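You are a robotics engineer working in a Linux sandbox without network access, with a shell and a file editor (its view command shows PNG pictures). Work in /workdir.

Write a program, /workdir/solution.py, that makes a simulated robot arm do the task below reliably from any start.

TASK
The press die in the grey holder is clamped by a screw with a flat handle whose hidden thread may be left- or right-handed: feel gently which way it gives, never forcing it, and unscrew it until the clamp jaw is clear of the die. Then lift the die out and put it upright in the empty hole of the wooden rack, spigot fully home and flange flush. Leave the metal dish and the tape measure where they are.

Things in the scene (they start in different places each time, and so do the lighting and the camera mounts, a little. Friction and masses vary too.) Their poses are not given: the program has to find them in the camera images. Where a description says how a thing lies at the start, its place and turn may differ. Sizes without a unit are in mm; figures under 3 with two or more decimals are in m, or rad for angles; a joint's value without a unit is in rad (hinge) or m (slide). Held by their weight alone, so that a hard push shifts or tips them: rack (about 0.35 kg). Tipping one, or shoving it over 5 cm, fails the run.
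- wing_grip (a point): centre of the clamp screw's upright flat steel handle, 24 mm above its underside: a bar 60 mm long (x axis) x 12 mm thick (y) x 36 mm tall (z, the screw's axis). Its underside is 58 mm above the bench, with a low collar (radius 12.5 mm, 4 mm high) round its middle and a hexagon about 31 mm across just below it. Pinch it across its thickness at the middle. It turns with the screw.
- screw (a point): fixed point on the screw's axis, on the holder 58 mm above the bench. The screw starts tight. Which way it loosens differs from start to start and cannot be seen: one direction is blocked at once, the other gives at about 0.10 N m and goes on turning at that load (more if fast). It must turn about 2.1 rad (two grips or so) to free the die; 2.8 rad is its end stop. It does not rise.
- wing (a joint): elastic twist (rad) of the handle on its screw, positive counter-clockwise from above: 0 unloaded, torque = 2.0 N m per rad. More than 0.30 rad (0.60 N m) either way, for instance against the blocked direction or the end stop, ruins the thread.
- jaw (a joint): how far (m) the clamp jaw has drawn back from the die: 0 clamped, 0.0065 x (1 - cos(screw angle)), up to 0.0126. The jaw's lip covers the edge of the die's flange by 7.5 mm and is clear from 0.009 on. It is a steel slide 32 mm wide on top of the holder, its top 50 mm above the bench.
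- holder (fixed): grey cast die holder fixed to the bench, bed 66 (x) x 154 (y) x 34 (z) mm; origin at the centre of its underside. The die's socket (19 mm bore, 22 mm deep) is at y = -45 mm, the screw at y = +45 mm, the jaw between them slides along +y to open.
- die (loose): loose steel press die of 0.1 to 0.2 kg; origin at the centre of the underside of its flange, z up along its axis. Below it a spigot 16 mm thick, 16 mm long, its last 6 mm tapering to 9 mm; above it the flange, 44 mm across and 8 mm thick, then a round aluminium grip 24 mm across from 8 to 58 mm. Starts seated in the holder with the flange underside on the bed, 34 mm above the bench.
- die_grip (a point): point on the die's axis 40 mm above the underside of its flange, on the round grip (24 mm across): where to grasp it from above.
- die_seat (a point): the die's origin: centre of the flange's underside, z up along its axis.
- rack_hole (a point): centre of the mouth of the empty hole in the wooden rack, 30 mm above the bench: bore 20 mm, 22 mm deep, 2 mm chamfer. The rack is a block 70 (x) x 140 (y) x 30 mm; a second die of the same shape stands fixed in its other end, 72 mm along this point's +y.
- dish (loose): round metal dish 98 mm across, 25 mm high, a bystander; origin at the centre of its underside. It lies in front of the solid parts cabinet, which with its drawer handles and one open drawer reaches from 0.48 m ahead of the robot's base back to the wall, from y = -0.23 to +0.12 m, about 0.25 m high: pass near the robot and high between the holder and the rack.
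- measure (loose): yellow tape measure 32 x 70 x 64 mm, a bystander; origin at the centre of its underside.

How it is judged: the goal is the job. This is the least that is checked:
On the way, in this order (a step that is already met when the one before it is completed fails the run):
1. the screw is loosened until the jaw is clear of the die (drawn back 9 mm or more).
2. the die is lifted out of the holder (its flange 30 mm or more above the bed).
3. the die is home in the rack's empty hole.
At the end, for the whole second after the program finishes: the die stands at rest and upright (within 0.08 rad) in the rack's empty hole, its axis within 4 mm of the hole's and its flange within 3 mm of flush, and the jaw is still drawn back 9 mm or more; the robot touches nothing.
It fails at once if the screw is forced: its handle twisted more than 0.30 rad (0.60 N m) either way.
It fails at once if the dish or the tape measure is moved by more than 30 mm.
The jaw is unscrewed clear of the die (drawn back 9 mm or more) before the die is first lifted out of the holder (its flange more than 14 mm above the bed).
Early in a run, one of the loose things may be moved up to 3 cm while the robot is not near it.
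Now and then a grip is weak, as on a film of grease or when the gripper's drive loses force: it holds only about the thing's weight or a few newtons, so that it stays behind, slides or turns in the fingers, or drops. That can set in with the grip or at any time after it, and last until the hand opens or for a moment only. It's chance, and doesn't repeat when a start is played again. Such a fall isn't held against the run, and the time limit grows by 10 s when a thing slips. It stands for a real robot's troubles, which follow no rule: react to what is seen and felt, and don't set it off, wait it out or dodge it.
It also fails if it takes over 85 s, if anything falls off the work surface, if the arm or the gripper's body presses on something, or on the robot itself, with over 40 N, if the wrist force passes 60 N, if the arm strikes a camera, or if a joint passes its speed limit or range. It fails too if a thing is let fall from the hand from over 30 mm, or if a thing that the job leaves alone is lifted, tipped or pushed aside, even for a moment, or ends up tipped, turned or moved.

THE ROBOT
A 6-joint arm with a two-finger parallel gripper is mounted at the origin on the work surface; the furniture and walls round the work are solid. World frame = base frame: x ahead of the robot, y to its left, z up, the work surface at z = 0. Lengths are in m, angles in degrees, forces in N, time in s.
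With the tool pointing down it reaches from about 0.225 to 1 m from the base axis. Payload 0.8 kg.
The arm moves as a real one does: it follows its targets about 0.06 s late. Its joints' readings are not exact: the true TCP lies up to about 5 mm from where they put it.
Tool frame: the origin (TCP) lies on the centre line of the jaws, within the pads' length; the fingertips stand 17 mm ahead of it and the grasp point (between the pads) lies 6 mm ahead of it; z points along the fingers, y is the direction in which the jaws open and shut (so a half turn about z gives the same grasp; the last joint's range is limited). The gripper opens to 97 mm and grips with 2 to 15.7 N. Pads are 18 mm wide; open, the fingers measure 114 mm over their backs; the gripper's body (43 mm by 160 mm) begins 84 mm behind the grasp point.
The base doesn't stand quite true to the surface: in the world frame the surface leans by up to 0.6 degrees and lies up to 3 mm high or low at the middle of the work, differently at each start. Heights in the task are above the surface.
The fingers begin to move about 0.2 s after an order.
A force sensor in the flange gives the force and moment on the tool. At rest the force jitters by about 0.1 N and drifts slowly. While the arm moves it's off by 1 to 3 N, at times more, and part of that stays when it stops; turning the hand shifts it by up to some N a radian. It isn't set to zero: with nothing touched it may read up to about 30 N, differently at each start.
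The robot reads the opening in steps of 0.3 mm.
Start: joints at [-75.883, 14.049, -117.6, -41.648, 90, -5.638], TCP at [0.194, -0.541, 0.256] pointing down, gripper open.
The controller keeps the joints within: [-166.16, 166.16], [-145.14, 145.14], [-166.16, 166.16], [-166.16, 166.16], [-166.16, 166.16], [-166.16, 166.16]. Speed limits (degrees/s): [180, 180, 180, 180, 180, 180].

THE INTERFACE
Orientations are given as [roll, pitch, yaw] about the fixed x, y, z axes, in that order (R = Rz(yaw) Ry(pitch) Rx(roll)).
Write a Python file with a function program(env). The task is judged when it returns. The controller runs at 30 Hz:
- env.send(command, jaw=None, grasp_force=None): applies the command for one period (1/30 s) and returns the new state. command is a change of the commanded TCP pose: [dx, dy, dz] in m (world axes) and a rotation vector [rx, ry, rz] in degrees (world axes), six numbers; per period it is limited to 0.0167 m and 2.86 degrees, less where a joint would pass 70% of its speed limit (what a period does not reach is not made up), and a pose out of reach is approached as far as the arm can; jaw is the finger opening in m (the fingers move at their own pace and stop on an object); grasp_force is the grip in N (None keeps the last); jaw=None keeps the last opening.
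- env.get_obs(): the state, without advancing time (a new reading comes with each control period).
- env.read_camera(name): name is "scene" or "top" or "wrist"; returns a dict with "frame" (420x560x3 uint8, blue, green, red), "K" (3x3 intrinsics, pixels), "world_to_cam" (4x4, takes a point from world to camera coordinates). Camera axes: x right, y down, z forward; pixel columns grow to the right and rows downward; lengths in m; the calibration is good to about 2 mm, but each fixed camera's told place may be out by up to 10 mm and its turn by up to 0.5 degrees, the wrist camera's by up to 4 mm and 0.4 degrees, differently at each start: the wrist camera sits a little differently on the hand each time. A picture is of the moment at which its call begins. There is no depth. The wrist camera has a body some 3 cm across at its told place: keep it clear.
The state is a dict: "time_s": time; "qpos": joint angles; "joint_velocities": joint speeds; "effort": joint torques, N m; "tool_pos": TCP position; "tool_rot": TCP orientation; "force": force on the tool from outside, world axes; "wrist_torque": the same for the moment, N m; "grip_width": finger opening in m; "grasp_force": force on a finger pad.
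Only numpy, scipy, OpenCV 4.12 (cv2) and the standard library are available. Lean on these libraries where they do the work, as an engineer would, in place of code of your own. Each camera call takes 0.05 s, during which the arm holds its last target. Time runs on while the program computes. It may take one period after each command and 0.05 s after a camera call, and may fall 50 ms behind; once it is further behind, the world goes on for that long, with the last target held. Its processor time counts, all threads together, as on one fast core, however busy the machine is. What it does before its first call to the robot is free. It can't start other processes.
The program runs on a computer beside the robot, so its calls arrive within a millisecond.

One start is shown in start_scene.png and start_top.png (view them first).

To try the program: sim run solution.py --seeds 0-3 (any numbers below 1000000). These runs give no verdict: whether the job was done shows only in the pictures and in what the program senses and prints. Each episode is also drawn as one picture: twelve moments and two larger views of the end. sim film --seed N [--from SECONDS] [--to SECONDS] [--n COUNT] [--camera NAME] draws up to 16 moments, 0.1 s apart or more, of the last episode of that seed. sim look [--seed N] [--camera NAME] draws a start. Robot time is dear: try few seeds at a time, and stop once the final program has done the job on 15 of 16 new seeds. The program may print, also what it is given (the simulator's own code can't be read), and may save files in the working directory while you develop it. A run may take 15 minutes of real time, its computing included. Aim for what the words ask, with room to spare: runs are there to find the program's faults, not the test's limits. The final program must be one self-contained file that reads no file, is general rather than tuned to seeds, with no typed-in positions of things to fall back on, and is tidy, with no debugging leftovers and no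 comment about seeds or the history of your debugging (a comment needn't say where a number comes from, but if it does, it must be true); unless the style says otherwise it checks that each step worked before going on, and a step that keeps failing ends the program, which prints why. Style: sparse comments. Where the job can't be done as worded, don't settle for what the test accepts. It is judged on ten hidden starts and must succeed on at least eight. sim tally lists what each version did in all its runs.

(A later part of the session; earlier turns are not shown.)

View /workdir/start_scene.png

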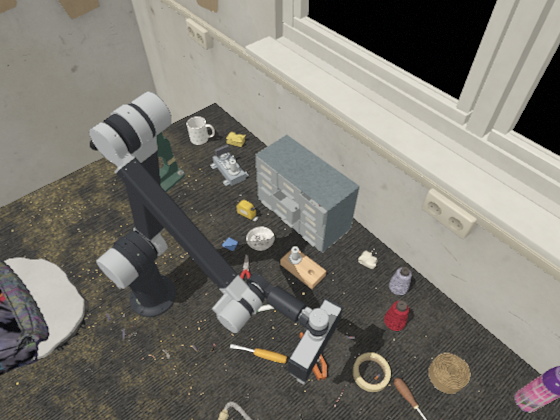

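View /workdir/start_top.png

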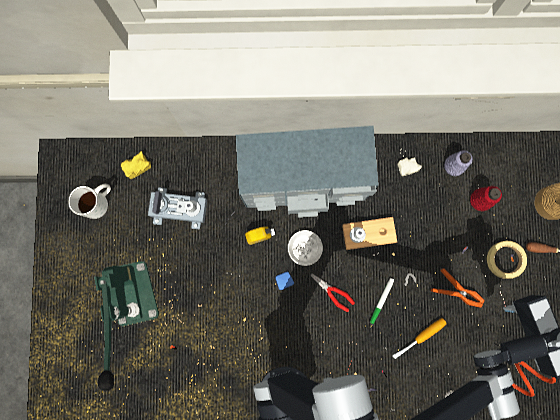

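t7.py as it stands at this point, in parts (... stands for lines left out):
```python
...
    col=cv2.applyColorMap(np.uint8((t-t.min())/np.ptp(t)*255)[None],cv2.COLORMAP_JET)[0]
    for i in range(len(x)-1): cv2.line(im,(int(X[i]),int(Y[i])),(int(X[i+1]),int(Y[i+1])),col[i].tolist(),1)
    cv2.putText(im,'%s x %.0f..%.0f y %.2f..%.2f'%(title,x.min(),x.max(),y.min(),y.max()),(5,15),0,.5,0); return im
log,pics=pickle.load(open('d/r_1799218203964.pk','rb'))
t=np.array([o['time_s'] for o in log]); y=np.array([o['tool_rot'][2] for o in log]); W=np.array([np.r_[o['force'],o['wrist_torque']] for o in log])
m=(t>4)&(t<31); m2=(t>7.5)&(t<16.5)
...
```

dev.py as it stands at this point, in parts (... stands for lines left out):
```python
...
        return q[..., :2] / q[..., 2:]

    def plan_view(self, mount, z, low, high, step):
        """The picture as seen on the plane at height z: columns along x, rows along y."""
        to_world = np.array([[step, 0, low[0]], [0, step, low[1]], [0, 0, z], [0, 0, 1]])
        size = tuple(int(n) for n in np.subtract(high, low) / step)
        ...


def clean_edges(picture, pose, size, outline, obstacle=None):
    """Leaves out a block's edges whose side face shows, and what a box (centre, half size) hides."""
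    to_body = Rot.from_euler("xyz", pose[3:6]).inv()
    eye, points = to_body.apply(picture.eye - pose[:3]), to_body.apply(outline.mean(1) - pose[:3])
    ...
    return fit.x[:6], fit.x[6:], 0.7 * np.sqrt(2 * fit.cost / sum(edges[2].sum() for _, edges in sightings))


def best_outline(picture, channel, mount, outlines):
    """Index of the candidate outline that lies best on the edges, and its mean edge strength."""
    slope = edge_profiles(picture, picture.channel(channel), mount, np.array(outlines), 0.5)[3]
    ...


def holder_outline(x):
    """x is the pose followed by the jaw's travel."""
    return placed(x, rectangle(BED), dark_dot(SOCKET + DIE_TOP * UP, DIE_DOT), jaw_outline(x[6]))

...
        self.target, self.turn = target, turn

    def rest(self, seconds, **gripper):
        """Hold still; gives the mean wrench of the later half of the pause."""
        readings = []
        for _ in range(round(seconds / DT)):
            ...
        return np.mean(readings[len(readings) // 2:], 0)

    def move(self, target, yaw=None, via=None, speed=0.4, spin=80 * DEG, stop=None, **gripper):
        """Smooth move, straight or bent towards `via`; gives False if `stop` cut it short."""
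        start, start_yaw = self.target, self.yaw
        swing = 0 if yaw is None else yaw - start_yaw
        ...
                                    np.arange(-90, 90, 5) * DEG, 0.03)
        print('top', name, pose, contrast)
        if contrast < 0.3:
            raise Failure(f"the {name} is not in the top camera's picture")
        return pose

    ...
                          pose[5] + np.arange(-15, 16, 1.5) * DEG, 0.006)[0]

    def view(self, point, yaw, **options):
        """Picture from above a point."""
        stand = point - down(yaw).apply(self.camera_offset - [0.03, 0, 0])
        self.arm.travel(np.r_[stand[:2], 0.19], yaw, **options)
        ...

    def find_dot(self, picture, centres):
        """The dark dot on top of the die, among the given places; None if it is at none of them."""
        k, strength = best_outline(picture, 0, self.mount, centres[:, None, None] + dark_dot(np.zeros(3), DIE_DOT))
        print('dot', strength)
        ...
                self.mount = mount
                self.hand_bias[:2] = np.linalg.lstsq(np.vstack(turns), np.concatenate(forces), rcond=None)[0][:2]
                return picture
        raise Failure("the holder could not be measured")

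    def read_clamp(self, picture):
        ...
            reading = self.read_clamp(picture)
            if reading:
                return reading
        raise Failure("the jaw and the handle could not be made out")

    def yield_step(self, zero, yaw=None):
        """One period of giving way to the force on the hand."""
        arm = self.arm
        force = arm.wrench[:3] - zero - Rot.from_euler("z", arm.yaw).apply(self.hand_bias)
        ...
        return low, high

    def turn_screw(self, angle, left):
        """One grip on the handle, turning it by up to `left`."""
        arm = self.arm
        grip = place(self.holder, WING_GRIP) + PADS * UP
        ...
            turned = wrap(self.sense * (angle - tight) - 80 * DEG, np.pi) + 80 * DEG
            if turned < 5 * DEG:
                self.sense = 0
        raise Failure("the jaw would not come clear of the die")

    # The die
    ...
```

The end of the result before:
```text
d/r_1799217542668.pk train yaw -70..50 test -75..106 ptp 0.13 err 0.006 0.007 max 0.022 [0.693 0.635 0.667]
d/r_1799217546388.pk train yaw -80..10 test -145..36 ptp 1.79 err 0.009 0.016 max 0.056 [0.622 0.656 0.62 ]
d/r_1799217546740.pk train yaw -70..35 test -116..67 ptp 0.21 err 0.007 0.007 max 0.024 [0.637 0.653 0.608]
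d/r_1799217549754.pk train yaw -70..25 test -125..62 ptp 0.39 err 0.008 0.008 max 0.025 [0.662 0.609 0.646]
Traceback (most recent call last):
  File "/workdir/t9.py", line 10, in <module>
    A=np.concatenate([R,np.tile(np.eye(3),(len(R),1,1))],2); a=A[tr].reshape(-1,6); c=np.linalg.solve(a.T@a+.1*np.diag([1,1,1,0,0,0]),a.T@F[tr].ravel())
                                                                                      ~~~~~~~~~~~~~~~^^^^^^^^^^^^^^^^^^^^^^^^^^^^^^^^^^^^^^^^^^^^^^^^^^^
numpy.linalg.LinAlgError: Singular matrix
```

```bash
cd /workdir; cat > t10.py <<'E'
exec(open('vis.py').read())
import pickle,glob
np.set_printoptions(precision=3,suppress=True,linewidth=200)
log,pics=pickle.load(open('d/r_1799218203964.pk','rb'))
S=[Picture(c) for n,c,o in pics if n=='scene']; T=[Picture(c) for n,c,o in pics if n=='top']; Z=np.zeros(6)
top,H,R,V,lg=pickle.load(open(sorted(glob.glob('d/p1*'))[0],'rb')); W=Picture([c for n,c,o in V if n=='j0.060'][0])
def box(p,b,s,crop):
    im=cv2.resize(cv2.convertScaleAbs(p.frame,alpha=1.5),None,fx=s,fy=s,interpolation=cv2.INTER_CUBIC)
    for lo,hi in b:
        C=np.array([[x,y,z] for x in(lo[0],hi[0]) for y in (lo[1],hi[1]) for z in (lo[2],hi[2])]); q=p.project(C,Z)*s
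        for i in range(8):
            for j in (1,2,4):
                if not i&j: cv2.line(im,tuple(np.int32(q[i])),tuple(np.int32(q[i|j])),(0,0,255),1)
    return cv2.resize(im[crop[1]*s:crop[3]*s,crop[0]*s:crop[2]*s],(600,700))
b=[((.15,.39,0),(.33,.46,.2)),((.15,.39,.2),(.31,.45,.28))]
cv2.imwrite('m.png',np.hstack([box(T[1],b,4,(50,220,200,395)),box(S[1],b,4,(80,90,200,230)),box(W,b,2,(0,100,275,420))]))
E
python3 t10.py
```

View /workdir/m.png

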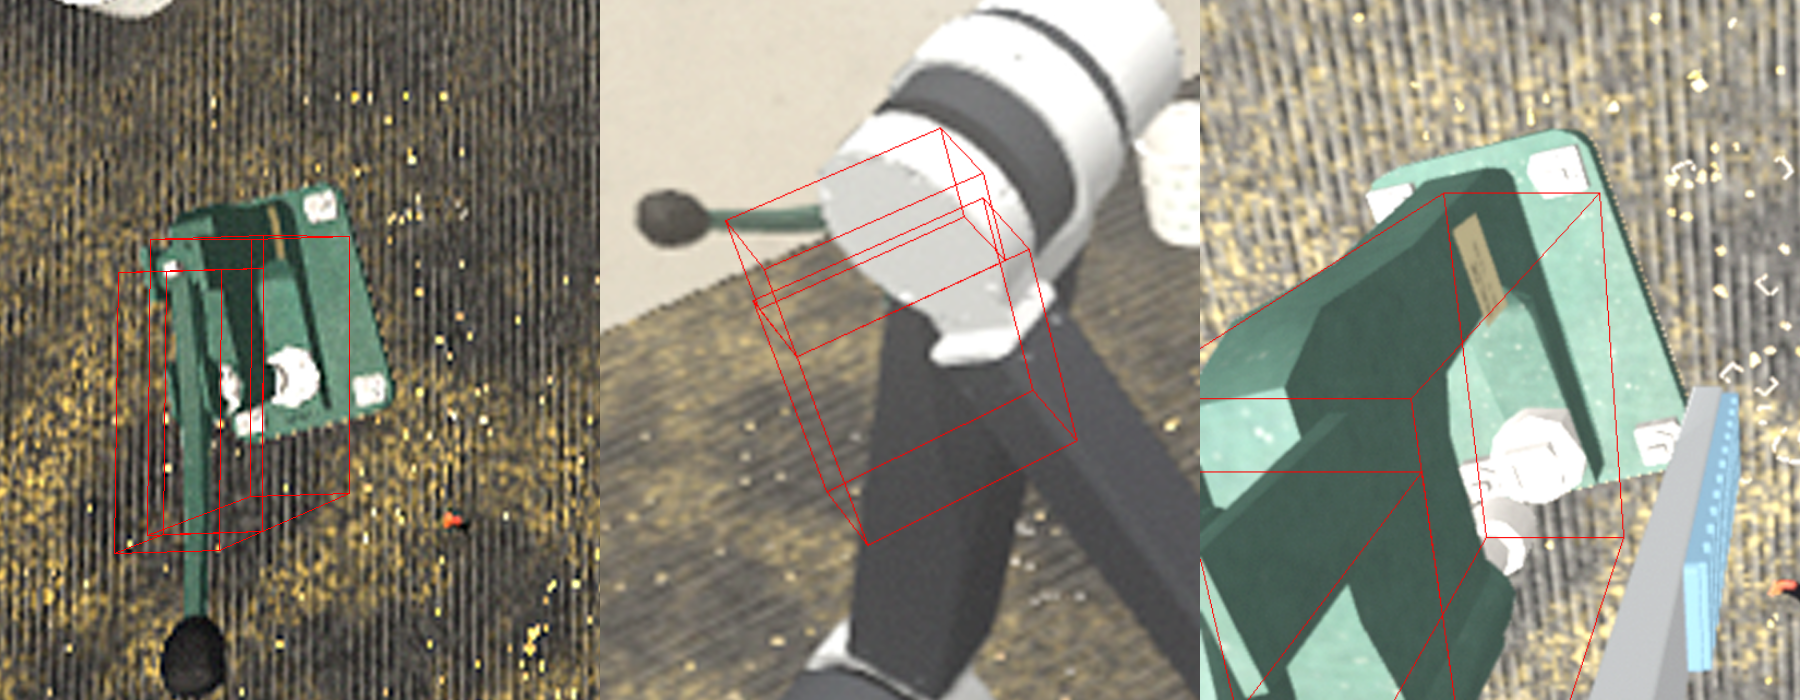

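```bash
cd /workdir; cat > solution.py <<'E'
"""Unscrew the die holder's clamp, lift the die out and seat it in the wooden rack."""
from itertools import chain, product

import cv2
import numpy as np
from scipy.ndimage import map_coordinates
from scipy.optimize import least_squares, minimize
from scipy.spatial.transform import Rotation as Rot

cv2.setNumThreads(1)

DT = 1 / 30
DEG = np.pi / 180
UP = np.array([0.0, 0.0, 1.0])

# Parts, each in its own frame. A pose is [x, y, z, roll, pitch, yaw].
BED = (0.066, 0.154, 0.034)
SOCKET = np.array([0.0, -0.045, 0.034])
WING_GRIP = np.array([0.0, 0.045, 0.082])
JAW_DOT = np.array([0.0, -0.0123, 0.051])
RACK = (0.070, 0.140, 0.030)
RACK_HOLE = np.array([0.0, -0.036, 0.030])
RACK_DIE = np.array([0.0, 0.036, 0.030])
DIE_GRIP, DIE_TOP, DIE_DOT = 0.040, 0.058, 0.005
DIE_RINGS = ([(0.012, 0.008), (0.012, 0.058)], [(0.022, 0.0), (0.022, 0.008)],
             [(0.008, 0.0), (0.008, -0.010), (0.0045, -0.016)])
PROPPED, LYING = 42.4 * DEG, 101.3 * DEG  # how the die leans at rest on the bench

SCREW_TURN = 2.52
JAW_CLEAR = 0.0102
GRIP_FORCE = 15
HIGH = 0.19
PASS = np.array([0.24, 0.0, 0.2])
MOUNT_SIGMA = np.r_[[0.0025] * 3, [0.25 * DEG] * 3]
POSE_SIGMA = np.array([0.05, 0.05, 0.004, 0.5 * DEG, 0.5 * DEG, 0.5])

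# Boxes (low corner, high corner) that the hand and the wrist stay out of.
KEEP_OUT = np.array([
    [[0.52, -0.23, 0], [1, 0.12, 0.25]],  # cabinet
    [[0.50, -0.195, 0], [1, 0.12, 0.25]],  # its handles
    [[0.48, -0.13, 0], [1, 0.12, 0.25]],  # its open drawer
    [[0.10, 0.41, 0], [0.335, 0.48, 0.24]],  # press
    [[0.71, -2, 0], [2, 2, 2]],  # wall
    [[-0.09, -0.09, 0], [0.09, 0.09, 0.33]],  # robot's base
    [[-2, -2, -1], [2, 2, 0.06]],  # things lying on the bench
])
HAND_BODY = np.mgrid[-0.0215:0.0215:3j, -0.08:0.08:17j, -0.17:-0.084:5j].reshape(3, -1).T


class Failure(Exception):
    pass


def place(pose, points):
    return Rot.from_euler("xyz", pose[3:6]).apply(points) + pose[:3]


def orientation(yaw, tilt=0.0):
    """The hand pointing down, turned by `yaw` and leant about its jaw axis by `tilt`."""
    return Rot.from_euler("ZXY", np.stack(np.broadcast_arrays(yaw, np.pi, tilt), -1))


def wrap(angle, period):
    return (angle + period / 2) % period - period / 2


def ridge(inputs, outputs, penalty):
    inputs = np.vstack([inputs, np.diag(penalty)])
    return np.linalg.lstsq(inputs, np.r_[outputs, np.zeros(len(penalty))], rcond=None)[0]


# Vision. `mount` is the correction [shift, rotation vector] to a camera's told place.

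class Picture:
    def __init__(self, camera):
        self.frame, self.K, self.told = camera["frame"], camera["K"], camera["world_to_cam"]
        self.eye = np.linalg.inv(self.told)[:3, 3]

    def matrix(self, mount):
        return self.K @ np.c_[Rot.from_rotvec(mount[3:]).as_matrix(), mount[:3]] @ self.told

    def project(self, points, mount):
        matrix = self.matrix(mount)
        q = points @ matrix[:, :3].T + matrix[:, 3]
        return q[..., :2] / q[..., 2:]

    def on_plane(self, pixel, mount, z):
        q = np.linalg.solve(self.matrix(mount) @ [[1, 0, 0], [0, 1, 0], [0, 0, z], [0, 0, 1]], [*pixel, 1])
        return np.r_[q[:2] / q[2], z]

    def plan_view(self, mount, z, low, high, step):
        """The picture as seen on the plane at height z: columns along x, rows along y."""
        to_world = np.array([[step, 0, low[0]], [0, step, low[1]], [0, 0, z], [0, 0, 1]])
        size = tuple(int(n) for n in np.subtract(high, low) / step)
        return cv2.warpPerspective(self.frame, self.matrix(mount) @ to_world, size,
                                   flags=cv2.INTER_LINEAR | cv2.WARP_INVERSE_MAP,
                                   borderMode=cv2.BORDER_REPLICATE).astype(np.float32)

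    def channel(self, index):
        return cv2.GaussianBlur(self.frame[..., index] + np.float32(20), (0, 0), 0.7)


def greyness(image):
    low, high = image.min(2), image.max(2)
    bright = np.clip(np.log((low + 10) / (np.median(low) + 10)) / 0.7, 0, 1)
    return bright * np.clip((low / (high + 1) - 0.68) / 0.1, 0, 1)


def woodness(image):
    blue, _, red = cv2.split(image)
    return np.clip((red - blue - 20) / 35, 0, 1) * np.clip((blue / (red + 1) - 0.15) / 0.1, 0, 1)


def find_block(pictures, mount, size, colour, centre, reach, step, yaws, band):
    """Best match of a rectangle of the given colour near `centre`: its pose and its contrast."""
    rim = size[1] / 2 + band + 0.015
    low, high = np.subtract(centre, reach) - rim, np.add(centre, reach) + rim
    likeness = np.mean([colour(picture.plan_view(mount, size[2], low, high, step)) for picture in pictures], 0)
    half = int(rim / step)
    y, x = np.mgrid[-half:half + 1, -half:half + 1] * step
    best = (None, -np.inf)
    for yaw in yaws:
        c, s = np.cos(yaw), np.sin(yaw)
        out = np.maximum(abs(c * x + s * y) - size[0] / 2, abs(c * y - s * x) - size[1] / 2)
        inner, outer = (out < 0) & (out > -band), (out > 0) & (out < band)
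        kernel = np.float32(inner / inner.sum() - outer / outer.sum())
        _, peak, _, at = cv2.minMaxLoc(cv2.matchTemplate(np.float32(likeness), kernel, cv2.TM_CCORR))
        if peak > best[1]:
            best = (np.r_[low + np.add(at, half) * step, 0, 0, 0, yaw], peak)
    return best


# An outline is an array of short segments [n, 2, 3] with the brighter side on their left.

def rectangle(size):
    corners = np.array([[1, 1, 2], [-1, 1, 2], [-1, -1, 2], [1, -1, 2], [1, 1, 2]]) * np.array(size) / 2
    sides = [np.linspace(a, b, 24)[1:-1] for a, b in zip(corners, corners[1:])]
    return np.concatenate([np.stack([side[:-1], side[1:]], 1) for side in sides])


def dark_dot(centre, radius):
    angle = -np.linspace(0, 2 * np.pi, 16, endpoint=False)[:, None] + [0.01, -0.01]
    return centre + radius * np.stack([np.cos(angle), np.sin(angle), 0 * angle], -1)


def placed(pose, *outlines):
    return place(pose, np.concatenate(outlines).reshape(-1, 3)).reshape(-1, 2, 3)


def jaw_outline(travel):
    return dark_dot(JAW_DOT + [0, travel, 0], 0.004)


def holder_outline(x):
    """x is the pose followed by the jaw's travel."""
    return placed(x, rectangle(BED), dark_dot(SOCKET + DIE_TOP * UP, DIE_DOT), jaw_outline(x[6]))


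def rack_outline(pose):
    return placed(pose, rectangle(RACK), dark_dot(RACK_DIE + DIE_TOP * UP, DIE_DOT))


def handle_outline(centre, angle, eye):
    along, across = np.array([[np.cos(angle), np.sin(angle), 0], [-np.sin(angle), np.cos(angle), 0]])
    sides = []
    for side in (1, -1):
        rise = -0.022 if side * (eye - centre) @ across > 0.006 else 0.007
        line = centre + side * (0.006 * across + np.linspace(-0.022, 0.022, 17)[:, None] * along) + rise * UP
        sides.append(np.stack([line[:-1], line[1:]], 1))
    return np.concatenate(sides)


def clean_edges(picture, pose, size, outline, obstacle):
    """Leaves out a block's edges whose side face shows, and what a box (centre, half size) hides."""
    to_body = Rot.from_euler("xyz", pose[3:6]).inv()
    eye, points = to_body.apply(picture.eye - pose[:3]), to_body.apply(outline.mean(1) - pose[:3])
    limit = np.array(size[:2]) / 2 - 1e-5
    usable = ~((abs(points[:, :2]) > limit) & (np.sign(points[:, :2]) * eye[:2] > limit)).any(1)
    for u in np.linspace(0.05, 0.3, 20):
        usable &= (abs(points + u * (eye - points) - obstacle[0]) > obstacle[1]).any(1)
    return usable


def edge_profiles(picture, image, mount, outline, reach):
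    """Relative brightness slope across each segment, at half-pixel steps up to `reach` pixels away."""
    ends = picture.project(outline, mount)
    middle, along = ends.mean(-2), ends[..., 1, :] - ends[..., 0, :]
    normal = along[..., ::-1] * [1, -1] / np.linalg.norm(along, axis=-1, keepdims=True)
    offsets = np.arange(-reach - 0.5, reach + 0.75, 0.5)
    at = middle[..., None, :] + offsets[:, None] * normal[..., None, :]
    values = map_coordinates(image, [at[..., 1], at[..., 0]], order=1, mode="nearest")
    return middle, normal, offsets[1:-1], (values[..., 2:] - values[..., :-2]) / values.mean(-1, keepdims=True)


def best_outline(picture, mount, outlines):
    """Index of the outline that lies best on the edges, and its strength from 0 to 1."""
    slope = edge_profiles(picture, picture.channel(0), mount, np.array(outlines), 0.5)[3]
    strength = np.clip(slope.mean(-1) / 0.15, -1, 1).mean(-1)
    return strength.argmax(), strength.max()


def misses(picture, edges, mount, outline):
    points, normals, found = edges
    return ((picture.project(outline.mean(1), mount) - points) * normals).sum(1) * found


def trace(picture, channel, mount, outline_of, start, sigma, usable):
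    """Fit a body to one picture: its parameters and the edge points that agree with them."""
    image = picture.channel(channel)
    x = start
    for reach in (6, 4, 2, 2):
        middle, normals, offsets, slope = edge_profiles(picture, image, mount, outline_of(x), reach)
        k = np.clip(slope.argmax(1), 1, len(offsets) - 2)
        a, b, c = (slope[np.arange(len(k)), k + j] for j in (-1, 0, 1))
        found = usable & (b > 0.04) & (b >= a) & (b >= c)
        shift = offsets[k] + found * 0.25 * (a - c) / np.minimum(a - 2 * b + c, -1e-6)
        edges = (middle + shift[:, None] * normals, normals, found)
        x = least_squares(lambda y: np.r_[misses(picture, edges, mount, outline_of(y)), 0.5 * (y - start) / sigma],
                          x, x_scale=sigma, loss="soft_l1", f_scale=0.15 * reach, max_nfev=8).x
    return x, (*edges[:2], found & (abs(misses(picture, edges, mount, outline_of(x))) < 0.8))


def adjust(sightings, outline_of, start, sigma):
    """Fit the camera's mount and the body to pictures from several sides; also gives the scatter in pixels."""
    prior, sigma = np.r_[np.zeros(6), start], np.r_[MOUNT_SIGMA, sigma]

    def residuals(x):
        outline = outline_of(x[6:])
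        return np.concatenate([misses(*seen, x[:6], outline) / 0.7 for seen in sightings] + [(x - prior) / sigma])

    fit = least_squares(residuals, prior, x_scale=sigma, max_nfev=10)
    count = 1 + sum(edges[2].sum() for _, edges in sightings)
    return fit.x[:6], fit.x[6:], 0.7 * np.sqrt(2 * fit.cost / count)


# A fallen die is [x, y, z, heading, lean]: its origin, where its grip points and its angle to the vertical.

def die_axis(heading, lean):
    return Rot.from_euler("yz", [lean, heading]).apply(UP)


def rest_height(lean):
    """Height of the die's origin when it touches the bench."""
    return max(radius * abs(np.sin(lean)) - z * np.cos(lean) for radius, z in chain(*DIE_RINGS))


def die_kernel(picture, mount, die, half=90):
    """Weights that compare the die's silhouette with a band round it, and the pixel of their corner."""
    angle = np.linspace(0, 2 * np.pi, 20, endpoint=False)
    turn = Rot.from_euler("yz", [die[4], die[3]])
    corner = np.round(picture.project(die[:3], mount)) - half
    mask = np.zeros((2 * half, 2 * half), np.uint8)
    for part in DIE_RINGS:
        points = np.concatenate([np.c_[r * np.cos(angle), r * np.sin(angle), z + 0 * angle] for r, z in part])
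        pixels = picture.project(turn.apply(points) + die[:3], mount) - corner
        cv2.fillConvexPoly(mask, cv2.convexHull(np.int32(pixels * 16)), 255, cv2.LINE_AA, shift=4)
    band = cv2.dilate(mask, np.ones((11, 11), np.uint8)) - mask
    return np.float32(mask / (mask.sum() + 1) - band / (band.sum() + 1)), corner


def fit_fallen_die(pictures, mount, near, bench):
    """The fallen die's pose near a point, and its contrast with the bench."""
    images = [greyness(np.float32(picture.frame)) for picture in pictures]

    def patch(image, corner, size):
        return cv2.getRectSubPix(image, (size, size), tuple(corner + (size - 1) / 2))

    def cost(die):
        kernels = [die_kernel(picture, mount, die) for picture in pictures]
        contrast = np.mean([(kernel * patch(image, corner, len(kernel))).sum()
                            for image, (kernel, corner) in zip(images, kernels)])
        return 0.01 * np.log1p(((die[2] - bench - rest_height(die[4])) / 0.004) ** 2) - contrast

    guesses = []
    for lean, heading in product((15 * DEG, PROPPED, 75 * DEG, LYING), np.arange(0, 360, 20) * DEG):
        origin = np.r_[near[:2] - 0.02 * die_axis(heading, lean)[:2], bench + rest_height(lean)]
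        kernel, corner = die_kernel(pictures[0], mount, np.r_[origin, heading, lean])
        scores = cv2.matchTemplate(patch(images[0], corner - 45, len(kernel) + 90), kernel, cv2.TM_CCORR)
        pixel = pictures[0].project(origin, mount) + cv2.minMaxLoc(scores)[3] - 45
        guesses.append(np.r_[pictures[0].on_plane(pixel, mount, origin[2]), heading, lean])
    steps = np.vstack([np.zeros(5), np.diag([0.003, 0.003, 0.004, 0.12, 0.15])])
    best = min((minimize(cost, guess, method="Nelder-Mead", options={"initial_simplex": guess + steps, "maxfev": 200})
                for guess in sorted(guesses, key=cost)[:3]), key=lambda fit: fit.fun)
    die = best.x
    for lean in (PROPPED, LYING):
        if abs(die[4] - lean) < 8 * DEG:
            die[4] = lean
    return die, -best.fun


class Arm:
    """Positions are those of the grasp point between the pads."""

    PADS = np.array([0.0, 0.0, 0.006])

    def __init__(self, env):
        self.env = env
        self.state = env.get_obs()
        self.target, self.turn = self.pos, self.rot
        self.yaw, self.tilt = self.state["tool_rot"][2] * DEG, 0.0
        self.unloaded = []

    @property
    def rot(self):
        return Rot.from_euler("xyz", self.state["tool_rot"], degrees=True)

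    @property
    def pos(self):
        return self.state["tool_pos"] + self.rot.apply(self.PADS)

    @property
    def wrench(self):
        """The force, and the torque about the vertical."""
        return np.r_[self.state["force"], self.state["wrist_torque"][2]]

    @property
    def width(self):
        return self.state["grip_width"]

    def look(self, name="wrist"):
        return Picture(self.env.read_camera(name))

    def step(self, target=None, yaw=None, tilt=None, **gripper):
        target = self.target if target is None else np.array(target)
        self.yaw = self.yaw if yaw is None else yaw
        self.tilt = self.tilt if tilt is None else tilt
        turn = orientation(self.yaw, self.tilt)
        shift = target - turn.apply(self.PADS) - self.target + self.turn.apply(self.PADS)
        self.state = self.env.send(np.r_[shift, (turn * self.turn.inv()).as_rotvec(degrees=True)], **gripper)
        self.target, self.turn = target, turn
        if target[2] > 0.14 and self.state["grasp_force"] < 0.5:
            self.unloaded.append((self.rot.as_matrix(), self.wrench))

    def learn_bias(self):
        """From the readings in free air: a function that gives the sensor's bias at the hand's orientation."""
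        turns, readings = (np.array(column) for column in zip(*self.unloaded))
        inputs = np.concatenate([turns, np.broadcast_to(np.eye(3), turns.shape)], 2).reshape(-1, 6)
        force = ridge(inputs, readings[:, :3].ravel(), [0.3] * 3 + [0] * 3)
        torque = ridge(np.c_[turns.reshape(-1, 9), np.ones(len(turns))], readings[:, 3], [0.01] * 9 + [0])
        return lambda: np.r_[self.rot.apply(force[:3]), self.rot.as_matrix().ravel() @ torque[:9]]

    def rest(self, seconds, **gripper):
        """Hold still; gives the mean wrench of the later half of the pause."""
        readings = []
        for _ in range(round(seconds / DT)):
            self.step(**gripper)
            readings.append(self.wrench)
        return np.mean(readings[len(readings) // 2:], 0)

    def move(self, target, yaw=None, tilt=None, via=None, speed=0.4, spin=80 * DEG, stop=None, **gripper):
        """Smooth move, straight or bent towards `via`; gives False if `stop` cut it short."""
        start, angles = self.target, np.array([self.yaw, self.tilt])
        swing = np.array([self.yaw if yaw is None else yaw, self.tilt if tilt is None else tilt]) - angles
        u = np.linspace(0, 1, 100)[:, None]
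        if via is None:
            path = start + u * (target - start)
        else:
            path = via + (1 - u) ** 3 * (start - via) + u ** 3 * (target - via)
        run = np.r_[0, np.cumsum(np.linalg.norm(np.diff(path, axis=0), axis=1) + 1e-9)]
        seconds = max(1.5 * run[-1] / speed, 1.5 * np.linalg.norm(swing) / spin, np.sqrt(5 * run[-1]), 0.2)
        for u in np.linspace(0, 1, int(seconds / DT) + 2)[1:]:
            u = u * u * (3 - 2 * u)
            self.step([np.interp(u * run[-1], run, axis) for axis in path.T], *(angles + u * swing), **gripper)
            if stop and stop():
                return False
        return True

    def rise(self, height=HIGH, **options):
        return self.target[2] > height - 0.01 or self.move(np.r_[self.target[:2], height], **options)

    def travel(self, target, yaw, tilt=0.0, **options):
        """Rise and go over to a high point, passing near the base if the cabinet is in between."""
        via = PASS if self.target[1] * target[1] < 0 and abs(self.target[1] - target[1]) > 0.3 else None
        return (self.rise(HIGH + 0.04 * abs(self.tilt), **options)
                and self.move(target, yaw, tilt, via, **options))

    def settle(self):
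        """Take out the servo's standing error, and whatever the controller left out of earlier commands."""
        self.rest(0.25)
        target = self.target
        if np.linalg.norm(target - self.pos) > 0.004 or (self.turn * self.rot.inv()).magnitude() > DEG:
            self.target, self.turn = self.pos, self.rot
            self.move(target, speed=0.05)
            self.rest(0.2)
        self.step(target + np.clip(0.6 * (target - self.pos), -0.001, 0.001))

    def advance(self, target, speed, limit):
        """Go straight until something pushes back; gives False if that happened before the target."""
        back = (self.target - target) / np.linalg.norm(self.target - target)
        zero = self.rest(0.13)[:3]
        return self.move(target, speed=speed, stop=lambda: (self.wrench[:3] - zero) @ back > limit)


class Job:
    def __init__(self, env):
        self.arm = Arm(env)
        self.park = (self.arm.target, self.arm.yaw)
        self.camera_offset = self.arm.rot.inv().apply(self.arm.look().eye - self.arm.pos)
        self.mount = np.zeros(6)
        self.sense = 0
        self.overview = self.arm.look("top")
        self.holder = self.spot(self.overview, "holder", BED, greyness)
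        self.rack = self.spot(self.overview, "rack", RACK, woodness)

    def spot(self, top, name, size, colour):
        pose, contrast = find_block([top], np.zeros(6), size, colour, (0.46, 0), (0.18, 0.55), 0.004,
                                    np.arange(-90, 90, 5) * DEG, 0.03)
        if contrast < 0.3:
            raise Failure(f"the {name} is not in the top camera's picture")
        return pose

    def close_in(self, pictures, pose, size, colour, reach, swing):
        return find_block(pictures, self.mount, size, colour, pose[:2], reach, 0.0015,
                          pose[5] + np.arange(-swing, swing + 1, 1.5) * DEG, 0.006)[0]

    def view(self, point, yaw):
        """Picture from above a point."""
        stand = point - orientation(yaw).apply(self.camera_offset - [0.03, 0, 0])
        self.arm.travel(np.r_[stand[:2], HIGH], yaw)
        self.arm.rest(0.2)
        return self.arm.look()

    def room(self, point, yaws, tilt):
        """Clearance of the hand, camera and wrist for each yaw; negative if the wrist can't take that pose."""
        yaws = np.atleast_1d(yaws)
        turns = orientation(yaws, tilt).as_matrix()
        wrist = point - 0.2 * turns[..., 2]
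        base = np.arctan2(wrist[:, 1], wrist[:, 0]) - np.arcsin(0.056 / np.hypot(*wrist.T[:2]).clip(0.06))
        sideways = np.c_[-np.sin(base), np.cos(base), 0 * base]
        link = np.cross(turns[..., 2], sideways)
        link /= np.linalg.norm(link, axis=1, keepdims=True)
        last_joint = np.arctan2(-(link * turns[..., 1]).sum(1), (link * turns[..., 0]).sum(1))
        fourth = wrist - 0.148 * link
        hand = point + np.vstack([HAND_BODY, self.camera_offset]) @ turns.transpose(0, 2, 1)
        arm = np.stack([wrist, (wrist + fourth) / 2, fourth, fourth - 0.08 * sideways], 1)
        points, radii = np.concatenate([hand, arm], 1), np.r_[np.zeros(len(HAND_BODY)), 0.018, [0.03] * 4]
        parts = [[place(pose, [0, y, 0]) + corner for corner in ([-0.04, -0.04, 0], [0.04, 0.04, 0.09])]
                 for pose, y in product((self.holder, self.rack), (-0.04, 0.04))]
        gap = np.min([np.linalg.norm(points - np.clip(points, low, high), axis=2)
                      for low, high in chain(KEEP_OUT, parts)], 0)
        usable = (abs(last_joint) < 150 * DEG) & (abs(base - yaws) < 170 * DEG)
        return np.where(usable, (gap - radii).min(1), -1)

    def upright_yaw(self, point):
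        yaws = np.arange(-120, 121, 10) * DEG
        return yaws[np.argmax(np.minimum(self.room(point, yaws, 0), 0.03) - 0.005 * abs(yaws))]

    def reach_in(self, grip, opening):
        """Bring the open fingers round a point, along the hand's axis; gives False if they met something."""
        arm = self.arm
        arm.move(grip - 0.04 * arm.turn.apply(UP), jaw=opening)
        if not arm.advance(grip, 0.08, 8):
            arm.move(grip - 0.04 * arm.turn.apply(UP))
            return False
        arm.settle()
        return True

    # The clamp

    def measure_holder(self):
        """Three pictures with only the hand turned give the holder's pose and the wrist camera's mount."""
        sigma = np.r_[POSE_SIGMA, 0.002]
        for _ in range(3):
            yaw = wrap(self.holder[5], np.pi)
            stand = np.r_[self.holder[:2] - 0.058 * np.array([np.cos(yaw), np.sin(yaw)]), HIGH - 0.005]
            pictures = []
            for swing in (-55, -10, 35):
                self.arm.travel(stand, yaw + swing * DEG)
                self.arm.rest(0.25)
                pictures.append(self.arm.look())
            self.holder = self.close_in(pictures, self.holder, BED, greyness, 0.04, 12)
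            for flip in (0, np.pi):
                sightings = []
                for picture in pictures:
                    x = np.r_[self.close_in([picture], self.holder, BED, greyness, 0.006, 0), 0]
                    x[5] += flip
                    usable = clean_edges(picture, x, BED, holder_outline(x), (WING_GRIP, (0.033, 0.01, 0.013)))
                    x, edges = trace(picture, 0, self.mount, holder_outline, x, sigma, usable)
                    sightings.append((picture, edges))
                mount, x, scatter = adjust(sightings, holder_outline, x, sigma)
                found = np.array([edges[2] for _, edges in sightings])
                if scatter < 0.45 and found.mean(1).min() > 0.35 and found[:, -32:].mean() > 0.6:
                    self.mount, self.holder = mount, x[:6]
                    return pictures[-1]
        raise Failure("the holder could not be measured")

    def read_clamp(self, picture):
        """The jaw's travel and the handle's direction, or None if they don't show well."""
        travels = np.repeat(np.arange(-0.002, 0.014, 0.0002), 3)
        outlines = [placed(self.holder, jaw_outline(travel) + [(k % 3 - 1) * 0.0005, 0, 0])
                    for k, travel in enumerate(travels)]
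        k, jaw_strength = best_outline(picture, self.mount, outlines)
        centre = place(self.holder, WING_GRIP)
        outlines = np.array([handle_outline(centre, angle * DEG, picture.eye) for angle in range(180)])
        shifts = product((-0.0006, 0, 0.0006), (-0.0006, 0, 0.0006), (0,))
        j, handle_strength = best_outline(picture, self.mount, np.concatenate([outlines + s for s in shifts]))
        return (travels[k], j % 180 * DEG) if jaw_strength > 0.4 and handle_strength > 0.3 else None

    def inspect_clamp(self, *pictures):
        square = wrap(self.holder[5], np.pi)
        swing = np.clip(self.arm.yaw - square, -40 * DEG, 40 * DEG)
        fresh = (self.view(place(self.holder, [0, 0.03, 0]), square + s) for s in (swing, -20 * DEG, 20 * DEG))
        for picture in chain(pictures, fresh):
            if reading := self.read_clamp(picture):
                return reading
        raise Failure("the jaw and the handle could not be made out")

    def plan_grip(self, grip, angle, left):
        """Yaw and tilt for a grip on the handle, and how far the hand can then turn each way."""
        yaws = angle + np.arange(-450, 271, 2) * DEG
        rooms = {}
        for margin in (0.015, 0.005):
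            options = []
            for tilt in np.array([0, 15, -15, 25, -25, 35, -35]) * DEG:
                if tilt not in rooms:
                    rooms[tilt] = self.room(grip, yaws, tilt)
                free = rooms[tilt] > margin
                for k in range(45, len(yaws), 90):
                    sweep = {sense: min(left, (np.argmin(free[k::sense]) - 1) * 2 * DEG) for sense in (1, -1)}
                    gain = sweep[self.sense] if self.sense else min(*sweep.values(), 16 * DEG)
                    if gain >= min(left, 15 * DEG):
                        merit = gain - 0.3 * abs(tilt) - 0.05 * abs(yaws[k] - self.arm.yaw)
                        options.append((merit, gain, yaws[k], tilt, sweep))
                if tilt == 0 and any(gain >= min(left, 45 * DEG) or not self.sense for _, gain, *_ in options):
                    break
            if options:
                return max(options, key=lambda option: option[0])[2:]
        raise Failure("there is no room for the hand to turn the screw")

    def comply(self, load, yaw=None):
        """One period of giving way to the force on the hand."""
        force = load()[:3]
        self.arm.step(self.arm.target + np.clip(1.2e-5 * (force - np.clip(force, -1.5, 1.5)), -2e-4, 2e-4), yaw)

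    def twist(self, end, spin, limit, load):
        """Turn the held handle until the end, until the torque reaches `limit` or until the grip gives."""
        arm = self.arm
        start, sense = arm.yaw, np.sign(end - arm.yaw)
        torques, speed = [0.0, 0.0], 0.0
        while (left := abs(end - arm.yaw)) > 1e-6:
            speed = min(speed + 60 * DEG * DT, spin, np.sqrt(2 * 90 * DEG * left))
            self.comply(load, arm.yaw + sense * min(speed * DT, left))
            torques.append(-sense * load()[3])
            if abs(arm.width - 0.012) > 0.0012 or np.linalg.norm(load()[:3]) > 32:
                return "slipped"
            if np.mean(torques[-3:]) > limit + 0.04 * abs(arm.yaw - start):
                return "blocked"
        return "turned"

    def feel_thread(self, load):
        """Try a small, slow turn each way; gives the sense in which the screw gives, or 0."""
        arm, start = self.arm, self.arm.yaw
        for sense in (1, -1):
            result = self.twist(start + sense * 14 * DEG, 12 * DEG, 0.19, load)
            print(f"trying the screw {'anticlockwise' if sense > 0 else 'clockwise'}: {result}")
            if result == "turned":
                return sense
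            arm.move(arm.target, start, spin=30 * DEG)
            if result == "slipped":
                break
        return 0

    def turn_screw(self, angle, left):
        """One grip on the handle, turning it by up to `left`."""
        arm = self.arm
        grip = place(self.holder, WING_GRIP)
        start, tilt, sweep = self.plan_grip(grip, angle, left)
        above = np.r_[(grip - 0.04 * orientation(start, tilt).apply(UP))[:2], HIGH + 0.04 * abs(tilt)]
        if tilt:
            # A swing in free air teaches the sensor's bias at this tilt.
            arm.move(above + 0.01 * UP, start + np.sign(np.arctan2(grip[1], grip[0]) - start) * 45 * DEG, tilt)
        arm.move(above, start, tilt, jaw=0.04)
        bias = arm.learn_bias()
        if not self.reach_in(grip, 0.04):
            print("the hand met something above the handle")
            return
        zero = arm.rest(0.2) - bias()

        def load():
            return arm.wrench - bias() - zero

        arm.rest(0.4, jaw=0, grasp_force=GRIP_FORCE)
        for _ in range(9):
            self.comply(load)
        self.sense = self.sense or self.feel_thread(load)
        if self.sense:
            result = self.twist(start + self.sense * sweep[self.sense], 45 * DEG, 0.26, load)
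            print(f"handle {result} after {(arm.yaw - start) / DEG:.0f} degrees")
            arm.move(arm.target, arm.yaw - self.sense * (8 if result == "blocked" else 2) * DEG)
        arm.rest(0.45, jaw=0.04)

    def unscrew(self):
        clamped, tight = _, angle = self.inspect_clamp(self.measure_holder())
        turned = 0
        for _ in range(6):
            self.turn_screw(angle, max(SCREW_TURN - turned, 3 * DEG))
            travel, angle = self.inspect_clamp()
            print(f"jaw drawn back {1000 * (travel - clamped):.1f} mm")
            if travel - clamped > JAW_CLEAR:
                return
            turned = wrap(self.sense * (angle - tight) - 80 * DEG, np.pi) + 80 * DEG
            if turned < 5 * DEG:
                self.sense, turned = 0, 0
        raise Failure("the jaw would not come clear of the die")

    # The die

    def empty_handed(self):
        return abs(self.arm.width - 0.024) > 0.004

    def find_dot(self, picture, centres):
        """The dark dot on top of the upright die, among the given places; None if it is at none of them."""
        k, strength = best_outline(picture, self.mount, centres[:, None, None] + dark_dot(np.zeros(3), DIE_DOT))
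        return centres[k] if strength > 0.55 else None

    def stands_in(self, picture, hole):
        shifts = np.mgrid[-10:11, -10:11, 0:1].reshape(3, -1).T * 0.00025
        return self.find_dot(picture, hole + DIE_TOP * UP + shifts) is not None

    def hang(self, picture, otherwise):
        """How far the held die's flange is below the grasp point."""
        pos = self.arm.pos
        shifts = np.mgrid[0:1, -3:4, -30:60].reshape(3, -1).T * 0.0005
        top = self.find_dot(picture, pos + shifts)
        return otherwise if top is None else pos[2] - top[2] + DIE_TOP

    def grasp(self):
        self.arm.rest(0.65, jaw=0, grasp_force=GRIP_FORCE)
        return not self.empty_handed()

    def release(self):
        self.arm.rest(0.5, jaw=0.045)

    def lift_from(self, socket):
        """Take the die out of the holder; if it slips it is left in the socket."""
        arm = self.arm
        grip = socket + DIE_GRIP * UP
        arm.travel(np.r_[grip[:2], HIGH], self.upright_yaw(grip))
        if self.reach_in(grip, 0.045) and self.grasp():
            before = self.hang(arm.look(), DIE_GRIP)
            lifted = arm.advance(grip + 0.022 * UP, 0.06, 20)
            arm.rest(0.1)
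            if lifted and not self.empty_handed() and self.hang(arm.look(), np.inf) < before + 0.004:
                return True
            if not self.empty_handed():
                arm.advance(grip, 0.03, 5)
        print("the die did not come up with the hand")
        self.release()
        return False

    def measure_rack(self):
        """Locate the rack from just short of its empty hole; gives the picture."""
        for side in (0, -0.02, 0.02):
            stand = np.r_[place(self.rack, RACK_HOLE)[:2] + [-0.03, side], HIGH + 0.01]
            if np.linalg.norm(stand - self.arm.target) > 0.005:
                self.arm.travel(stand, 0)
            self.arm.rest(0.2)
            picture = self.arm.look()
            self.rack = self.close_in([picture], self.rack, RACK, woodness, 0.06, 15)
            for flip in (0, np.pi):
                pose = self.rack + [0, 0, 0, 0, 0, flip]
                usable = clean_edges(picture, pose, RACK, rack_outline(pose), (RACK_DIE + 0.04 * UP, (0.013,) * 3))
                pose, edges = trace(picture, 2, self.mount, rack_outline, pose, POSE_SIGMA, usable)
                if edges[2].mean() > 0.45 and edges[2][-16:].mean() > 0.5:
                    self.rack = pose
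                    return picture
        raise Failure("the rack could not be measured")

    def deliver(self):
        """Carry the held die to the rack and let go once it is down in the hole, unless it is lost first."""
        arm = self.arm
        stand = np.r_[place(self.rack, RACK_HOLE)[:2] - [0.03, 0], HIGH + 0.01]
        arm.travel(stand, 0, stop=self.empty_handed)
        hang = None if self.empty_handed() else self.hang(self.measure_rack(), DIE_GRIP + 0.01)
        hole = place(self.rack, RACK_HOLE)
        for nudge in (0, 0.004, -0.004, 0.008, -0.008):
            if self.empty_handed():
                print("the die slipped out of the hand")
                break
            above = hole + [nudge, 0, hang + 0.03]
            if nudge == 0:
                arm.move(above + 0.04 * UP, self.upright_yaw(hole + DIE_GRIP * UP))
            arm.move(above)
            arm.settle()
            arm.advance(hole + [nudge, 0, min(hang, DIE_GRIP) - 0.006], 0.03, 4)
            arm.rest(0.15)
            hang = self.hang(arm.look(), hang)
            if arm.pos[2] - hang - hole[2] < 0.007:
                break
            print("the die stopped short of home")
            arm.move(arm.target + 0.015 * UP)
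        else:
            raise Failure("the die would not go into the rack's hole")
        self.release()

    def search_bench(self, near):
        """Find the fallen die: roughly as the new grey thing seen from the top, then with the wrist camera."""
        arm = self.arm
        arm.travel(*self.park, speed=0.55)
        top = arm.look("top")
        low, step = near[:2] - 0.3, 0.004
        before, now = (greyness(picture.plan_view(np.zeros(6), 0.025, low, low + 0.6, step))
                       for picture in (self.overview, top))
        large = cv2.morphologyEx(now, cv2.MORPH_OPEN, cv2.getStructuringElement(cv2.MORPH_ELLIPSE, (15, 15)))
        news = np.clip(now - cv2.dilate(np.maximum(before, large), None), 0, 1)
        rack = self.spot(top, "rack", RACK, woodness)
        rack[5] = self.rack[5] + wrap(rack[5] - self.rack[5], np.pi)
        cv2.circle(news, np.int32((place(rack, RACK_DIE)[:2] - low) / step).tolist(), 9, 0, -1)
        _, peak, _, at = cv2.minMaxLoc(cv2.GaussianBlur(news, (0, 0), 3))
        if peak < 0.15:
            raise Failure("the fallen die is not in the top camera's picture")
        spot = np.r_[low + np.multiply(at, step), 0]
        spot[:2] += self.holder[:2] - self.spot(self.overview, "holder", BED, greyness)[:2]
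        pictures = []
        for side in (-0.045, 0.045):
            arm.travel(np.r_[max(spot[0] - 0.03, 0.26), spot[1] + side, HIGH], 0, speed=0.55)
            arm.rest(0.2)
            pictures.append(arm.look())
        on_rack = np.linalg.norm((spot - place(self.rack, RACK_HOLE))[:2]) < 0.035
        die, contrast = fit_fallen_die(pictures, self.mount, spot, self.holder[2] + on_rack * RACK[2])
        if contrast < 0.3:
            raise Failure("the fallen die could not be made out")
        return die

    def plan_pickup(self, die):
        """Hand poses (point, yaw, tilt): the grasp and, if that can't be along the die, a set-down and regrasp."""
        heading, lean = die[3:]
        grip = die[:3] + DIE_GRIP * die_axis(heading, lean) + 0.005 * UP * (lean > 80 * DEG)
        propped = np.r_[die[:2], die[2] - rest_height(lean) + rest_height(PROPPED)]
        options = []
        for half_turns in range(-3, 4):
            yaw, side = wrap(heading, 2 * np.pi) + half_turns * np.pi, 1 if half_turns % 2 else -1
            if lean < 50 * DEG and self.room(grip, yaw, side * lean)[0] > 0.004:
                options.append((abs(yaw) - 10, [(grip, yaw, side * lean)]))
            for tilt in np.array([35, 25, 15, 5]) * DEG:
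                if self.room(grip, yaw, side * tilt)[0] < 0.004:
                    continue
                for swing in np.array([0, 30, -30, 60, -60, 90, -90, 120, -120, 150, -150]) * DEG:
                    regrip = propped + DIE_GRIP * die_axis(heading + swing, PROPPED)
                    poses = [(regrip, yaw + swing, side * t) for t in (tilt - lean + PROPPED, PROPPED)]
                    if all(self.room(*pose)[0] > 0.004 for pose in poses):
                        options.append((0.5 * abs(swing) - 2 * tilt + 0.2 * abs(yaw), [(grip, yaw, side * tilt), *poses]))
                        break
        if not options:
            raise Failure("there is no room for the hand to pick up the fallen die")
        return min(options, key=lambda option: option[0])[1]

    def retrieve(self, near):
        """Pick up the fallen die so that it hangs upright from the upright hand."""
        arm = self.arm
        (grip, yaw, tilt), *regrasp = self.plan_pickup(self.search_bench(near))
        arm.move(np.r_[(grip - 0.04 * orientation(yaw, tilt).apply(UP))[:2], HIGH + 0.02], yaw, tilt)
        held = self.reach_in(grip, 0.045) and self.grasp()
        if held and regrasp:
            (point, yaw, tilt), (_, _, along) = regrasp
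            arm.move(arm.target + (0.04 if abs(yaw - arm.yaw) < DEG else 0.12) * UP)
            arm.move(np.r_[point[:2], arm.target[2] + 0.01], yaw, tilt)
            arm.move(point + 0.012 * UP)
            arm.advance(point - 0.008 * UP, 0.03, 4)
            self.release()
            arm.move(arm.target - 0.005 * UP * (die_raised := abs(grip[2] - point[2]) > 0.015), tilt=along)
            held = self.grasp()
        if held:
            arm.move(np.r_[arm.target[:2], 0.12])
            arm.move(np.r_[arm.target[:2], HIGH + 0.01], tilt=0)
        else:
            self.release()
        return held

    def move_die(self):
        socket = place(self.holder, SOCKET)
        held = self.lift_from(socket)
        for attempt in range(4):
            if held:
                self.deliver()
            left_at = self.arm.target
            if np.linalg.norm((left_at - self.rack[:3])[:2]) < 0.12:
                if self.stands_in(self.measure_rack(), place(self.rack, RACK_HOLE)):
                    return
            if attempt == 3:
                break
            if np.linalg.norm((left_at - socket)[:2]) < 0.12 and self.stands_in(self.view(socket, 0), socket):
                held = self.lift_from(socket)
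            else:
                held = self.retrieve(left_at)
        raise Failure("the die could not be brought home")


def program(env):
    try:
        job = Job(env)
        job.unscrew()
        job.move_die()
        print("done: the die stands in the rack")
    except Failure as failure:
        print(f"stopped: {failure}")
E
cat > dbg.py <<'E'

def _spy(cls,name,fmt):
    f=getattr(cls,name) if cls else globals()[name]
    def g(*a,**k):
        r=f(*a,**k); print('   [%s]'%name,fmt(r,*a)); return r
    setattr(cls,name,g) if cls else globals().__setitem__(name,g)
_spy(None,'adjust',lambda r,s,*a:(r[0]*1e3,r[1]*1e3,round(r[2],2),[int(e[2].sum()) for _,e in s]))
_spy(None,'best_outline',lambda r,*a:round(float(r[1]),2))
_spy(Job,'plan_grip',lambda r,j,*a:'t=%.1f yaw %.0f tilt %.0f sweep +%.0f -%.0f'%(j.arm.state['time_s'],r[0]/DEG,r[1]/DEG,r[2][1]/DEG,r[2][-1]/DEG))
_spy(Job,'hang',lambda r,j,*a:'t=%.1f %.1f z=%.1f'%(j.arm.state['time_s'],r*1e3,(j.arm.pos[2]-r-place(j.rack,RACK_HOLE)[2])*1e3))
_spy(Job,'measure_rack',lambda r,j:j.rack*1e3)
_spy(None,'fit_fallen_die',lambda r,*a:(r[0][:3]*1e3,r[0][3:]/DEG,r[1],a[2]))
_spy(Job,'plan_pickup',lambda r,j,*a:(j.arm.state['time_s'],[(p*1e3,round(y/DEG),round(t/DEG)) for p,y,t in r]))
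_tw=Job.twist
def _twist(j,end,spin,limit,load):
    L=[]; y0=j.arm.yaw
    def l(): v=load(); L.append(v); return v
    r=_tw(j,end,spin,limit,l); L=np.array(L); print('   [twist] %s %.1f deg, torque max %.3f end %.3f, force max %.1f'%(r,(j.arm.yaw-y0)/DEG,abs(L[:,3]).max(),L[-9:,3].mean(),np.linalg.norm(L[:,:3],axis=1).max())); return r
Job.twist=_twist
E
sed -i 's/ \* (die_raised := abs(grip\[2\] - point\[2\]) > 0.015), tilt=along)/, tilt=along)/; s/arm.move(arm.target - 0.005 \* UP, tilt=along)/arm.move(point, tilt=along)/' solution.py; grep -n "tilt=along" solution.py
cat solution.py dbg.py wrap.py > dev.py; sim run dev.py --seeds 10,12,13,14
```

```text
761:            arm.move(point, tilt=along)
seed 10: ran (42.55 s, 0.35 s of it while the program computed)
  peaks (forces smoothed over 0.04 s; joint_speed as a share of its limit): {'wrist_N': 20.79, 'joint_speed': 0.49}
  printed:
       [adjust] (array([-1.093,  2.461,  0.756, -1.559, -2.949, -0.521]), array([ 576.9  ,  270.755,    2.277,    3.835,    7.939, -409.032,   -0.206]), np.float64(0.21), [78, 102, 90])
       [best_outline] 0.98
       [best_outline] 0.91
       [plan_grip] t=6.3 yaw -23 tilt 15 sweep +58 -90
       [twist] blocked 0.2 deg, torque max 0.546 end -0.531, force max 15.9
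    trying the screw anticlockwise: blocked
       [twist] blocked -3.4 deg, torque max 0.504 end 0.213, force max 13.2
    trying the screw clockwise: blocked
       [best_outline] 0.99
       [best_outline] 0.84
    jaw drawn back 0.0 mm
       [plan_grip] t=13.8 yaw 156 tilt 0 sweep +16 -144
       [twist] blocked 10.2 deg, torque max 0.219 end -0.205, force max 10.7
    trying the screw anticlockwise: blocked
       [twist] turned -14.0 deg, torque max 0.141 end 0.116, force max 15.5
    trying the screw clockwise: turned
       [twist] turned -130.4 deg, torque max 0.152 end 0.111, force max 12.6
    handle turned after -144 degrees
       [best_outline] 1.0
       [best_outline] 0.91
    jaw drawn back 11.2 mm
       [best_outline] 1.0
       [hang] t=31.4 40.5 z=5.6
       [best_outline] 1.0
       [hang] t=32.2 40.5 z=28.4
       [measure_rack] [ 452.975 -362.135    1.548    6.224    2.791  223.837]
       [best_outline] 1.0
       [hang] t=36.0 40.5 z=129.4
       [best_outline] 1.0
       [hang] t=39.2 40.5 z=-1.5
       [measure_rack] [ 452.555 -362.531    1.598    6.859    4.132  224.256]
       [best_outline] 1.0
    done: the die stands in the rack
    d/r_1799218901844.pk
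seed 12: ran (37.66 s, 0.19 s of it while the program computed)
  peaks (forces smoothed over 0.04 s; joint_speed as a share of its limit): {'wrist_N': 15.76, 'joint_speed': 0.5}
  printed:
       [adjust] (array([ 1.038, -0.994, -0.373, -1.826, -2.657, -1.139]), array([ 492.448, -390.325,    8.035,   -3.228,  -12.718, -317.663,   -0.13 ]), np.float64(0.19), [79, 100, 90])
       [best_outline] 1.0
       [best_outline] 1.0
       [plan_grip] t=4.0 yaw -18 tilt 0 sweep +128 -144
       [twist] turned 14.0 deg, torque max 0.108 end -0.092, force max 6.3
    trying the screw anticlockwise: turned
       [twist] turned 114.0 deg, torque max 0.120 end -0.052, force max 11.5
    handle turned after 128 degrees
       [best_outline] 1.0
       [best_outline] 1.0
    jaw drawn back 9.8 mm
       [plan_grip] t=15.2 yaw -73 tilt 0 sweep +19 -19
       [twist] turned 19.4 deg, torque max 0.121 end -0.091, force max 3.2
    handle turned after 19 degrees
       [best_outline] 1.0
       [best_outline] 1.0
    jaw drawn back 11.8 mm
       [best_outline] 1.0
       [hang] t=26.4 38.5 z=13.6
       [best_outline] 1.0
       [hang] t=27.2 38.5 z=35.7
       [measure_rack] [ 500.483  353.01     4.719    5.91    -7.299 -215.817]
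       [best_outline] 1.0
       [hang] t=31.3 38.5 z=128.1
       [best_outline] 1.0
       [hang] t=34.4 38.5 z=1.5
       [measure_rack] [ 500.435  353.142    4.841    4.909   -6.541 -215.802]
       [best_outline] 1.0
    done: the die stands in the rack
    d/r_1799218891668.pk
seed 13: ran (5.75 s, 0.33 s of it while the program computed)
  peaks (forces smoothed over 0.04 s; joint_speed as a share of its limit): {'wrist_N': 0.94, 'joint_speed': 0.43}
  printed:
       [adjust] (array([2.699, 0.527, 0.16 , 1.362, 2.733, 0.143]), array([ 471.75 , -335.586,    3.742,   -0.848,    1.154, -531.841,   -0.199]), np.float64(0.19), [81, 103, 93])
       [best_outline] 1.0
       [best_outline] 0.87
    stopped: there is no room for the hand to turn the screw
    d/r_1799218815629.pk
seed 14: ran (53.68 s, 1.33 s of it while the program computed)
  peaks (forces smoothed over 0.04 s; joint_speed as a share of its limit): {'wrist_N': 22.41, 'joint_speed': 0.47}
  printed:
       [adjust] (array([ 2.383,  2.196,  0.617, -0.094, -3.002, -1.486]), array([ 442.2  , -287.837,    3.684,   -6.238,   -9.996,   15.612,   -0.173]), np.float64(0.2), [81, 105, 88])
       [best_outline] 0.73
       [best_outline] 0.91
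       [plan_grip] t=4.0 yaw 1 tilt 25 sweep +98 -44
       [twist] blocked 1.4 deg, torque max 0.318 end -0.204, force max 5.5
    trying the screw anticlockwise: blocked
       [twist] blocked -3.0 deg, torque max 0.239 end 0.203, force max 23.5
    trying the screw clockwise: blocked
       [best_outline] 0.77
       [best_outline] 0.98
    jaw drawn back -0.4 mm
       [plan_grip] t=12.7 yaw 0 tilt 25 sweep +98 -44
       [twist] blocked 1.4 deg, torque max 0.293 end -0.180, force max 5.0
    trying the screw anticlockwise: blocked
       [twist] blocked -3.4 deg, torque max 0.221 end 0.197, force max 24.0
    trying the screw clockwise: blocked
       [best_outline] 0.78
       [best_outline] 0.99
    jaw drawn back -0.2 mm
       [plan_grip] t=20.7 yaw 0 tilt 25 sweep +98 -44
       [twist] blocked 1.4 deg, torque max 0.303 end -0.184, force max 4.8
    trying the screw anticlockwise: blocked
       [twist] blocked -3.4 deg, torque max 0.227 end 0.195, force max 23.4
    trying the screw clockwise: blocked
       [best_outline] 0.78
       [best_outline] 0.99
    jaw drawn back -0.2 mm
       [plan_grip] t=28.6 yaw -1 tilt 25 sweep +100 -42
       [twist] blocked 1.0 deg, torque max 0.304 end -0.163, force max 5.1
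    trying the screw anticlockwise: blocked
       [twist] blocked -4.2 deg, torque max 0.327 end 0.197, force max 22.2
    trying the screw clockwise: blocked
       [best_outline] 0.78
       [best_outline] 0.99
    jaw drawn back -0.2 mm
       [plan_grip] t=36.5 yaw -1 tilt 25 sweep +100 -42
       [twist] blocked 1.0 deg, torque max 0.294 end -0.170, force max 5.4
    trying the screw anticlockwise: blocked
       [twist] blocked -3.8 deg, torque max 0.356 end 0.199, force max 23.1
    trying the screw clockwise: blocked
       [best_outline] 0.78
       [best_outline] 0.99
    jaw drawn back -0.2 mm
       [plan_grip] t=44.5 yaw -1 tilt 25 sweep +100 -42
       [twist] blocked 1.0 deg, torque max 0.296 end -0.165, force max 5.0
    trying the screw anticlockwise: blocked
       [twist] blocked -3.8 deg, torque max 0.357 end 0.194, force max 22.8
    trying the screw clockwise: blocked
       [best_outline] 0.78
       [best_outline] 0.99
    jaw drawn back -0.2 mm
    stopped: the jaw would not come clear of the die
    d/r_1799218926450.pk
seed 10 drawn, picture: /workdir/pics/film_21_10.png
seed 12 drawn, picture: /workdir/pics/film_21_12.png
seed 13 drawn, picture: /workdir/pics/film_21_13.png
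seed 14 drawn, picture: /workdir/pics/film_21_14.png
4 run
```

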